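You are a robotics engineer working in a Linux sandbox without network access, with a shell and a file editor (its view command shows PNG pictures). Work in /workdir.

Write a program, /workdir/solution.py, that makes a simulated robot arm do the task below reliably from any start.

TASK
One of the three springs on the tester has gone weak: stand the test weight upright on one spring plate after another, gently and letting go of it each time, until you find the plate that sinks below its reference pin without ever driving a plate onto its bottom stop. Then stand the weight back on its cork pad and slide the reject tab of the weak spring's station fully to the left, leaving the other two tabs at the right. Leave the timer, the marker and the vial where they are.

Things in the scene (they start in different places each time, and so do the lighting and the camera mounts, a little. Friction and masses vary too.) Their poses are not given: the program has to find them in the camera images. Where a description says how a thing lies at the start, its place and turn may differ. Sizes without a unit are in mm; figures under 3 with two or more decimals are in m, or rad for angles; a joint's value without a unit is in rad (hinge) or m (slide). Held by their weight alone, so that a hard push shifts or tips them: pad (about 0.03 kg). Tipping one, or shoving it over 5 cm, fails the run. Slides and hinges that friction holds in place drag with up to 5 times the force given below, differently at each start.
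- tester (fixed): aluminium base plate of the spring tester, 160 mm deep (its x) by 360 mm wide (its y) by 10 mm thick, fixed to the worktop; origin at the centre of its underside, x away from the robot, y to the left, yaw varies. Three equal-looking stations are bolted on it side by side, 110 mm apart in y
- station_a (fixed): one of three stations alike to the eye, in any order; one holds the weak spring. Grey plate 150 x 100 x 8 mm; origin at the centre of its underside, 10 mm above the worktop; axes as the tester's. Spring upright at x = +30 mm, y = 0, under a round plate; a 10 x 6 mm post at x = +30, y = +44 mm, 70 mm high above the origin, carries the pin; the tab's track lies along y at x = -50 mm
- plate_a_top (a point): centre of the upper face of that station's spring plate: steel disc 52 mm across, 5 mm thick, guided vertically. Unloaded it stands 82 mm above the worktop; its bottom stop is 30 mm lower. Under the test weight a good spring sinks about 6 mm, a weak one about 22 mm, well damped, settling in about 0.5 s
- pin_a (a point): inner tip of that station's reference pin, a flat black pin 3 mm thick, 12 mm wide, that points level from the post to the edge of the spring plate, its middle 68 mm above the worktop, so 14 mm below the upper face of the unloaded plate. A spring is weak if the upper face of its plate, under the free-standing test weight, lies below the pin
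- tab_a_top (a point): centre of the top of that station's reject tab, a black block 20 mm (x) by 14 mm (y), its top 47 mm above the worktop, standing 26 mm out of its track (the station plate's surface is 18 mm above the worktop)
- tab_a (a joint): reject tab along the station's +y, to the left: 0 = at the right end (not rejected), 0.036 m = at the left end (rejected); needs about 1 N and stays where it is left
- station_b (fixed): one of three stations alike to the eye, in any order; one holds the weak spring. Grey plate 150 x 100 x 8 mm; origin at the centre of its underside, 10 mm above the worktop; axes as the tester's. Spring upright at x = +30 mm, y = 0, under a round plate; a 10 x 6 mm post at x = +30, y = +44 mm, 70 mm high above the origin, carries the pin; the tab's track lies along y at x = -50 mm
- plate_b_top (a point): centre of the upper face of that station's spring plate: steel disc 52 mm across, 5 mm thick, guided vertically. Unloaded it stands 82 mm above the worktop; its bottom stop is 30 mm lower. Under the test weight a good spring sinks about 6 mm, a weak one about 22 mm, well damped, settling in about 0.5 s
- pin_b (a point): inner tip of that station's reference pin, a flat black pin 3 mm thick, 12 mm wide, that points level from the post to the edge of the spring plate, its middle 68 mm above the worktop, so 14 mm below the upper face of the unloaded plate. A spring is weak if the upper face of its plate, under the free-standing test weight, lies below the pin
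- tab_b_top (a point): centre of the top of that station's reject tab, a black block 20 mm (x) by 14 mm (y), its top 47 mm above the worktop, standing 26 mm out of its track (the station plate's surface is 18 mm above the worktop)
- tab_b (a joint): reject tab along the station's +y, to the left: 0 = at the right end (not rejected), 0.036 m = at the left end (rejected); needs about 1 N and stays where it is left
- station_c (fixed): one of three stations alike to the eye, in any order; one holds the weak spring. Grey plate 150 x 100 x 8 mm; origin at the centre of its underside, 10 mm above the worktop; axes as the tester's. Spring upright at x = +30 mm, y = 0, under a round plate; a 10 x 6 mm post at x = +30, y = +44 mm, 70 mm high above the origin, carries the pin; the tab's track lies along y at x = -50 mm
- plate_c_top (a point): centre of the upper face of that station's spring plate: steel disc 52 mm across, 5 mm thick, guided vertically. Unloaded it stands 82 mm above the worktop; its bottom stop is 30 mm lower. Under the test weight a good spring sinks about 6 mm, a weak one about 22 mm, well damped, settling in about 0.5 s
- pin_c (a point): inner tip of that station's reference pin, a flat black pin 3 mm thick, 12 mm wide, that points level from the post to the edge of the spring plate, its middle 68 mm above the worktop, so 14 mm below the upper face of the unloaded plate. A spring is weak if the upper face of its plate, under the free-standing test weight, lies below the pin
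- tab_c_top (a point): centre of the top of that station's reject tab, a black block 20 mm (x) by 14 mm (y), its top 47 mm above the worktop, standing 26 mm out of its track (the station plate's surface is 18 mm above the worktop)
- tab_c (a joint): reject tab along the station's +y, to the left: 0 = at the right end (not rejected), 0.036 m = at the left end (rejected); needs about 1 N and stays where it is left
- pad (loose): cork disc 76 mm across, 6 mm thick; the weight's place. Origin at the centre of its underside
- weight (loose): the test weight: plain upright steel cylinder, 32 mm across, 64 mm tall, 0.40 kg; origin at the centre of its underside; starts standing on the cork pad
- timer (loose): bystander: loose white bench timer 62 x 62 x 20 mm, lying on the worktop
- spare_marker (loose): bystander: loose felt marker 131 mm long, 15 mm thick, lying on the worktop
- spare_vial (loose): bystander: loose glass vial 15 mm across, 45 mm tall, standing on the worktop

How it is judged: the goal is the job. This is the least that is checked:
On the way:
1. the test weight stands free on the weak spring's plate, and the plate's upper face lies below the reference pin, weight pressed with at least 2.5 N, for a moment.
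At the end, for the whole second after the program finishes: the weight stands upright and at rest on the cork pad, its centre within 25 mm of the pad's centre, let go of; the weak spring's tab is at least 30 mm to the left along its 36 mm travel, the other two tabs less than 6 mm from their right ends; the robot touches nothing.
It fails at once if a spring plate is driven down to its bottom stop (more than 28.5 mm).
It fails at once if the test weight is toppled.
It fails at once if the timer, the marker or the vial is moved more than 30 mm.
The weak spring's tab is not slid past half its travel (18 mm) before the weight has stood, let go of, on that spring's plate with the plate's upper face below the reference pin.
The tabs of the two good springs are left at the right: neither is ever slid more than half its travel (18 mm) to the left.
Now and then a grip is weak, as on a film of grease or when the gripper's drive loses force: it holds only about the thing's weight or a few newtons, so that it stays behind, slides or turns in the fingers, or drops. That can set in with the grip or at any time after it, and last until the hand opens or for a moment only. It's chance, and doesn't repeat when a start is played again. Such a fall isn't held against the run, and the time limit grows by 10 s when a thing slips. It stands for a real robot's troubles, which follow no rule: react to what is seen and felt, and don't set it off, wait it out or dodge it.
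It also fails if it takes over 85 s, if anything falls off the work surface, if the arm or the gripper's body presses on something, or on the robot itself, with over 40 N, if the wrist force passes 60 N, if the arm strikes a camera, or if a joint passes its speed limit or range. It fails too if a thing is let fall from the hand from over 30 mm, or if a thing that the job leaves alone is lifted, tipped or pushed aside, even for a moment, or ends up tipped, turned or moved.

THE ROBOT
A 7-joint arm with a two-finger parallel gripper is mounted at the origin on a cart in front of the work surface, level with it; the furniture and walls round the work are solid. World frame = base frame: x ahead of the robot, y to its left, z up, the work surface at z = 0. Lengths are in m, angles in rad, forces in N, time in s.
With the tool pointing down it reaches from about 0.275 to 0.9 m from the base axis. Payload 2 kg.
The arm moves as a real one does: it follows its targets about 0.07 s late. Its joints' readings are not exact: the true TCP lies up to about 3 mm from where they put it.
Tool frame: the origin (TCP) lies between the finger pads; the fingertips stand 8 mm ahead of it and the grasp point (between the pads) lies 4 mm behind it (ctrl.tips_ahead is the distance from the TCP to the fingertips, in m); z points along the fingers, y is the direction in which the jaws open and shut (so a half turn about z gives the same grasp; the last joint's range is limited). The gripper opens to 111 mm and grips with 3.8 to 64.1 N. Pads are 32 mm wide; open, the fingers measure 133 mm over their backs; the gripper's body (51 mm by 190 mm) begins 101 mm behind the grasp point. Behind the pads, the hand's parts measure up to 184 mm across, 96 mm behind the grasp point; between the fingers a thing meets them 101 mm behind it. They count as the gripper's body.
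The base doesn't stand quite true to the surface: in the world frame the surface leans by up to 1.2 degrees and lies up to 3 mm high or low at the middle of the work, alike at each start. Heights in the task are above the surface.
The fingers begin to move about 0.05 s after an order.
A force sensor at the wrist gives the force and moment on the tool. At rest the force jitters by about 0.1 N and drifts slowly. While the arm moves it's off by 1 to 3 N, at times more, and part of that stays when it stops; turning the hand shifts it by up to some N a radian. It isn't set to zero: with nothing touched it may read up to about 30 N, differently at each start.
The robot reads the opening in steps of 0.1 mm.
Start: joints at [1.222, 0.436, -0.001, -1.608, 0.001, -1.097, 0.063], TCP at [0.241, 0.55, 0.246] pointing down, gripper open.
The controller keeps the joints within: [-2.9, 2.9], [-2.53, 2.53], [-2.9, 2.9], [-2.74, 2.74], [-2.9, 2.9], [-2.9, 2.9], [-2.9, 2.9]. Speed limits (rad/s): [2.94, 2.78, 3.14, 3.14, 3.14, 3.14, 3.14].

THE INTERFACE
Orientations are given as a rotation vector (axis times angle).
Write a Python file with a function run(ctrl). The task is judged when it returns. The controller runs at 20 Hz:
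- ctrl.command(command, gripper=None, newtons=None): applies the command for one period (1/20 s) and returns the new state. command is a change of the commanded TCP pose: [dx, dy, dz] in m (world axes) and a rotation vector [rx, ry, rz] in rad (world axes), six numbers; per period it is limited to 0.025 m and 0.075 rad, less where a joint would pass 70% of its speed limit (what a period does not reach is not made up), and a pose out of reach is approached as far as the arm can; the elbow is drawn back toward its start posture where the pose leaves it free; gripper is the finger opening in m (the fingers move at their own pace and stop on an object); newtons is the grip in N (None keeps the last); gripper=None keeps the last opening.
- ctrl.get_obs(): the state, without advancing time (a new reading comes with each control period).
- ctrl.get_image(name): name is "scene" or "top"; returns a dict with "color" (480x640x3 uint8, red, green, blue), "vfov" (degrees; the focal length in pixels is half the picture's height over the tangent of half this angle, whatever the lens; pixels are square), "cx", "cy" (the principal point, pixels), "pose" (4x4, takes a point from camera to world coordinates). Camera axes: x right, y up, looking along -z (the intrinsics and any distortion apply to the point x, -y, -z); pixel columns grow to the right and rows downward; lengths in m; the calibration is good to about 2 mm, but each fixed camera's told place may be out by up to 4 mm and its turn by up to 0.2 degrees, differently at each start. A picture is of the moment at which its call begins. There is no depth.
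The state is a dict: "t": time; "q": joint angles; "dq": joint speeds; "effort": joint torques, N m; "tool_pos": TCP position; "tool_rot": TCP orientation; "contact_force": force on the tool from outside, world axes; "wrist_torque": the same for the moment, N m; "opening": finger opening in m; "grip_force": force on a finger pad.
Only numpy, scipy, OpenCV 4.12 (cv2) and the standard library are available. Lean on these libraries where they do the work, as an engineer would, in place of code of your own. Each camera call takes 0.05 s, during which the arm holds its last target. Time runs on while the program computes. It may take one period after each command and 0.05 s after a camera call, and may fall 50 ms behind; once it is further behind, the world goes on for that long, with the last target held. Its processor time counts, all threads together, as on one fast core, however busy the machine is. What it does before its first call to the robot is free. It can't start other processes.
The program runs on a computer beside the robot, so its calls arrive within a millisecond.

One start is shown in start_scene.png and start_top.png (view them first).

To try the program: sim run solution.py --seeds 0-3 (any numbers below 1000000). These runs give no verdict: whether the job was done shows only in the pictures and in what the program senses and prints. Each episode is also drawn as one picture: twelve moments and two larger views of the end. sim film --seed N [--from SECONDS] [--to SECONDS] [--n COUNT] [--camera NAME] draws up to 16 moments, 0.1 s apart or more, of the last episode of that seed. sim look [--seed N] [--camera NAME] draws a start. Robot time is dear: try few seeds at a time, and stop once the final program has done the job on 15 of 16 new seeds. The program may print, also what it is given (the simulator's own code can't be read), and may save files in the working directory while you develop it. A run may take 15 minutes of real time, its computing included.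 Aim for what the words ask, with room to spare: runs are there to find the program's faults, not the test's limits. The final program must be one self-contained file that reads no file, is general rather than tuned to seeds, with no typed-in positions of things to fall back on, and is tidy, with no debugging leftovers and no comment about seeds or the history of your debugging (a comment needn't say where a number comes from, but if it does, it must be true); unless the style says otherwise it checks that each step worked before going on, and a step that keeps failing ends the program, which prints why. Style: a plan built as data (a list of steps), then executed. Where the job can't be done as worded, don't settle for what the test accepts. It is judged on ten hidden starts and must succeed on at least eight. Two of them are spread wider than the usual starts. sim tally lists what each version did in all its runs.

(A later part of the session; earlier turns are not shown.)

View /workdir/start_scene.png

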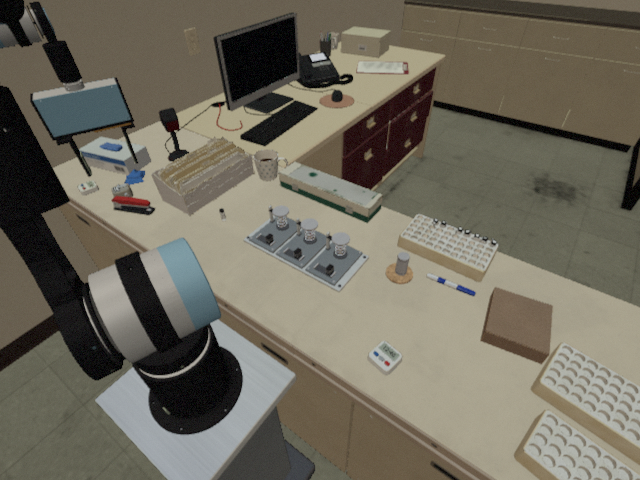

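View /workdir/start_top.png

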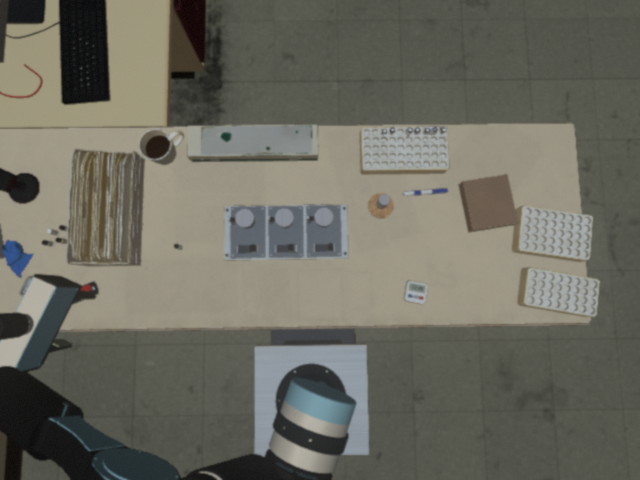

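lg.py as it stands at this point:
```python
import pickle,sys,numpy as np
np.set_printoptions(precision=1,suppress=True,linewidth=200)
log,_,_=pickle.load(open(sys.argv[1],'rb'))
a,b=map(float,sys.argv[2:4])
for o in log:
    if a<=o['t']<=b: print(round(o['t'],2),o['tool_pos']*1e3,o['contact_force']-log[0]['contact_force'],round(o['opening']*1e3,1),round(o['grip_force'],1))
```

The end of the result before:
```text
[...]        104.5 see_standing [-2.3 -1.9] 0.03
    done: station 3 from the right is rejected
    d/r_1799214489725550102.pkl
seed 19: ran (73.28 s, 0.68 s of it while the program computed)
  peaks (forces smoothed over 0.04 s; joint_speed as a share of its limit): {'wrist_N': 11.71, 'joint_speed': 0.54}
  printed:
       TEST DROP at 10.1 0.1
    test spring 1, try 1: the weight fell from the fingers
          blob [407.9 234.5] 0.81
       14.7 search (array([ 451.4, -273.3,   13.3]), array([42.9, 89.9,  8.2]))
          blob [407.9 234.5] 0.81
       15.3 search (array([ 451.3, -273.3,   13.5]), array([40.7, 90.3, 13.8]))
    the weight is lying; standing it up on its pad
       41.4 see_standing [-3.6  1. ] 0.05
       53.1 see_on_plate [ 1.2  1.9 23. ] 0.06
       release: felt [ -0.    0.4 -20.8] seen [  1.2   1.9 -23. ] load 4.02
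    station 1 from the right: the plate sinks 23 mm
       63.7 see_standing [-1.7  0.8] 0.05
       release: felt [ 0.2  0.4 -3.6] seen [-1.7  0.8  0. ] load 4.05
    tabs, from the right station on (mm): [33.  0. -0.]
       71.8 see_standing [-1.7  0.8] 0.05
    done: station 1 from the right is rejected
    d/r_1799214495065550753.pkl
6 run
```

```bash
cd /workdir; sim film --seed 18 --from 19 --to 33 --n 16; ls -t pics | head -12; python3 lg.py d/r_1799214489725550102.pkl 19 33 | awk 'NR%4==0'; sim film --seed 16 --from 10 --to 11.5 --n 8
```

```text
picture: /workdir/pics/part_1_18.png
part_1_18.png
film_30_19.png
film_30_18.png
film_30_17.png
film_30_16.png
film_30_15.png
film_30_13.png
part_0_12.png
film_24_14.png
film_24_13.png
film_24_12.png
film_21_11.png
19.18 [ 496.9 -176.2   68.8] [ 0.5  0.1 -0.1] 46.0 0.0
19.38 [ 498.  -176.2   66.9] [-0.   0.   0.4] 46.0 0.0
19.57 [ 498.4 -176.4   64.5] [ 0.5 -0.3  0.1] 46.0 0.0
19.77 [ 497.8 -176.2   59.9] [0.1 0.3 0.2] 46.0 0.0
19.98 [ 497.7 -176.1   56.1] [-0.2  0.6  0.4] 46.0 0.0
20.18 [ 497.7 -176.1   52.5] [0.2 0.1 0.5] 46.0 0.0
20.38 [ 497.7 -176.    48.9] [0.1 0.2 0.1] 46.0 0.0
20.57 [ 497.7 -176.    45.3] [0.1 0.6 0.3] 46.0 0.0
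20.77 [ 497.7 -175.9   41.7] [0.4 0.5 0.2] 46.0 0.0
20.98 [ 497.7 -175.8   38.1] [-0.6  0.2 -0.1] 46.0 0.0
21.18 [ 497.7 -175.8   34.5] [0.2 0.4 0.4] 46.0 0.0
21.38 [ 497.7 -175.7   30.9] [-0.1 -0.4  0.3] 46.0 0.0
21.57 [ 497.7 -175.6   27.3] [ 0.1 -0.   0.4] 46.0 0.0
21.77 [ 497.7 -175.6   23.7] [ 0.4 -0.  -0.5] 46.0 0.0
21.98 [ 497.7 -175.5   20.1] [0.2 0.6 0.1] 46.0 0.0
22.18 [ 497.4 -175.3   17.7] [0.1 0.1 0.4] 41.5 0.0
22.38 [ 497.5 -175.5   17.5] [0.2 0.1 1.7] 31.4 30.0
22.57 [ 497.5 -175.4   17.6] [ 0.4  0.1 -2.1] 31.4 30.0
22.77 [ 495.8 -174.3   24.7] [ 0.5  0.7 -6.4] 31.4 30.0
22.98 [ 496.6 -175.6   64. ] [-0.   1.8 -3.2] 31.4 30.0
23.18 [ 498.5 -176.9  107.9] [-1.1  0.7 -2.5] 31.4 30.0
23.38 [ 498.4 -177.2  119.2] [-0.1  0.4 -3.5] 31.4 30.0
23.57 [ 495.1 -185.4  116. ] [ 1.6  0.9 -2.3] 31.4 30.0
23.77 [ 486.8 -222.9  116.2] [ 1.  -1.5 -2.6] 31.4 30.0
23.98 [ 480.  -261.6  118.2] [-0.3 -0.5 -4.8] 31.4 30.0
24.18 [ 478.  -272.4  116.9] [ 0.2  0.2 -3.1] 31.4 30.0
24.38 [ 479.3 -274.7  115.9] [ 0.2  0.4 -3.1] 31.4 30.0
24.57 [ 479.3 -274.6  100.4] [-0.5  1.1 -3.2] 31.4 30.0
24.77 [ 478.3 -273.4   70.4] [ 0.2  1.1 -2.5] 31.4 30.0
24.98 [ 477.8 -272.6   42.7] [ 0.5  0.1 -4.5] 31.4 30.0
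25.18 [ 478.2 -272.2   28.6] [ 0.8  0.2 -4.4] 31.4 30.0
25.38 [ 478.7 -272.3   27.2] [-0.   0.6 -3.8] 31.4 30.0
25.57 [ 478.8 -272.4   27.6] [ 0.2  0.4 -3.7] 31.4 30.0
25.77 [ 478.8 -272.5   27.5] [ 0.2  0.5 -3.5] 31.4 30.0
25.98 [ 479.  -272.6   27. ] [ 0.1  0.4 -3.9] 31.4 30.0
26.18 [ 479.  -272.6   26.1] [-0.1  0.4 -3.6] 31.4 30.0
26.38 [ 478.7 -272.4   24.5] [ 0.2  0.2 -3.5] 31.4 30.0
26.57 [ 478.7 -272.4   23.4] [-0.   0.2 -3.9] 31.4 30.0
26.77 [ 478.7 -272.4   22.4] [ 0.2  0.3 -3.8] 31.4 30.0
26.98 [ 478.7 -272.4   21.4] [-0.   0.7 -4. ] 31.4 30.0
27.18 [ 478.7 -272.4   20.4] [ 0.1  0.1 -3.8] 31.4 30.0
27.38 [ 478.7 -272.3   19.4] [ 0.3  0.5 -3.8] 31.4 30.0
27.57 [ 478.7 -272.3   18.4] [ 0.3  0.2 -3.9] 31.4 30.0
27.77 [ 478.7 -272.3   17.4] [ 0.1  0.3 -3.6] 31.4 30.0
27.98 [ 478.9 -272.4   16.8] [0.4 0.6 0.1] 33.1 0.0
28.18 [ 478.8 -272.4   16.5] [0.3 0.7 0.2] 41.5 0.0
28.38 [ 480.2 -268.2   15.6] [ 0.1  1.8 -0.7] 42.0 0.0
28.57 [ 481.7 -265.4   19.6] [ 0.6  2.6 -0. ] 42.0 0.0
28.77 [ 482.  -269.2   25.7] [ 1.  -0.8  0.8] 42.0 0.0
28.98 [ 480.6 -269.5   25.2] [ 0.2  0.7 -0.2] 42.0 0.0
29.18 [ 481.2 -266.4   24.4] [ 0.1  0.7 -0.3] 42.0 0.0
29.38 [ 484.7 -262.4   27.4] [1.4 1.5 0.8] 42.0 0.0
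29.57 [ 484.8 -262.8   27.8] [0.6 1.7 0.5] 42.0 0.0
29.77 [ 484.2 -264.1   26.2] [0.3 1.3 0.6] 42.0 0.0
29.98 [ 483.9 -263.8   23.8] [0.9 1.2 0.5] 42.0 0.0
30.18 [ 483.9 -263.7   22.2] [0.8 1.3 0.3] 42.0 0.0
30.38 [ 483.9 -263.6   20.8] [0.2 1.  3.6] 42.0 1.3
30.57 [ 483.8 -263.6   21. ] [0.7 0.5 1.2] 42.0 0.3
30.77 [ 483.9 -263.5   21.6] [1.5 1.2 1.4] 32.3 0.5
30.98 [ 483.7 -263.6   21.7] [ 1.1  1.5 -1.3] 31.4 30.0
31.18 [ 483.6 -263.3   25.9] [ 1.7  1.4 -1.8] 31.5 18.1
31.38 [ 485.  -263.4   53.3] [0.9 1.  2.7] 6.1 0.0
31.57 [ 484.2 -264.9   55. ] [0.8 1.6 0.1] 0.5 0.0
31.77 [ 482.4 -261.9   71.6] [ 0.7  1.7 -0.3] 0.5 0.0
31.98 [ 483.5 -264.3  122.3] [0.7 1.9 1.5] 0.5 0.0
32.17 [ 484.1 -266.   170.1] [0.6 1.2 2.1] 0.5 0.0
32.38 [ 484.3 -266.6  186.8] [0.9 1.4 1.3] 0.5 0.0
32.58 [ 483.8 -265.6  185.2] [0.7 1.2 0.1] 31.8 0.0
32.77 [ 481.8 -259.   185. ] [1.5 1.6 0.9] 68.8 0.0
32.98 [ 476.1 -240.   187.4] [ 1.5  1.2 -0.8] 70.0 0.0
picture: /workdir/pics/part_2_16.png
```

View /workdir/pics/film_30_16.png

View /workdir/pics/film_30_18.png

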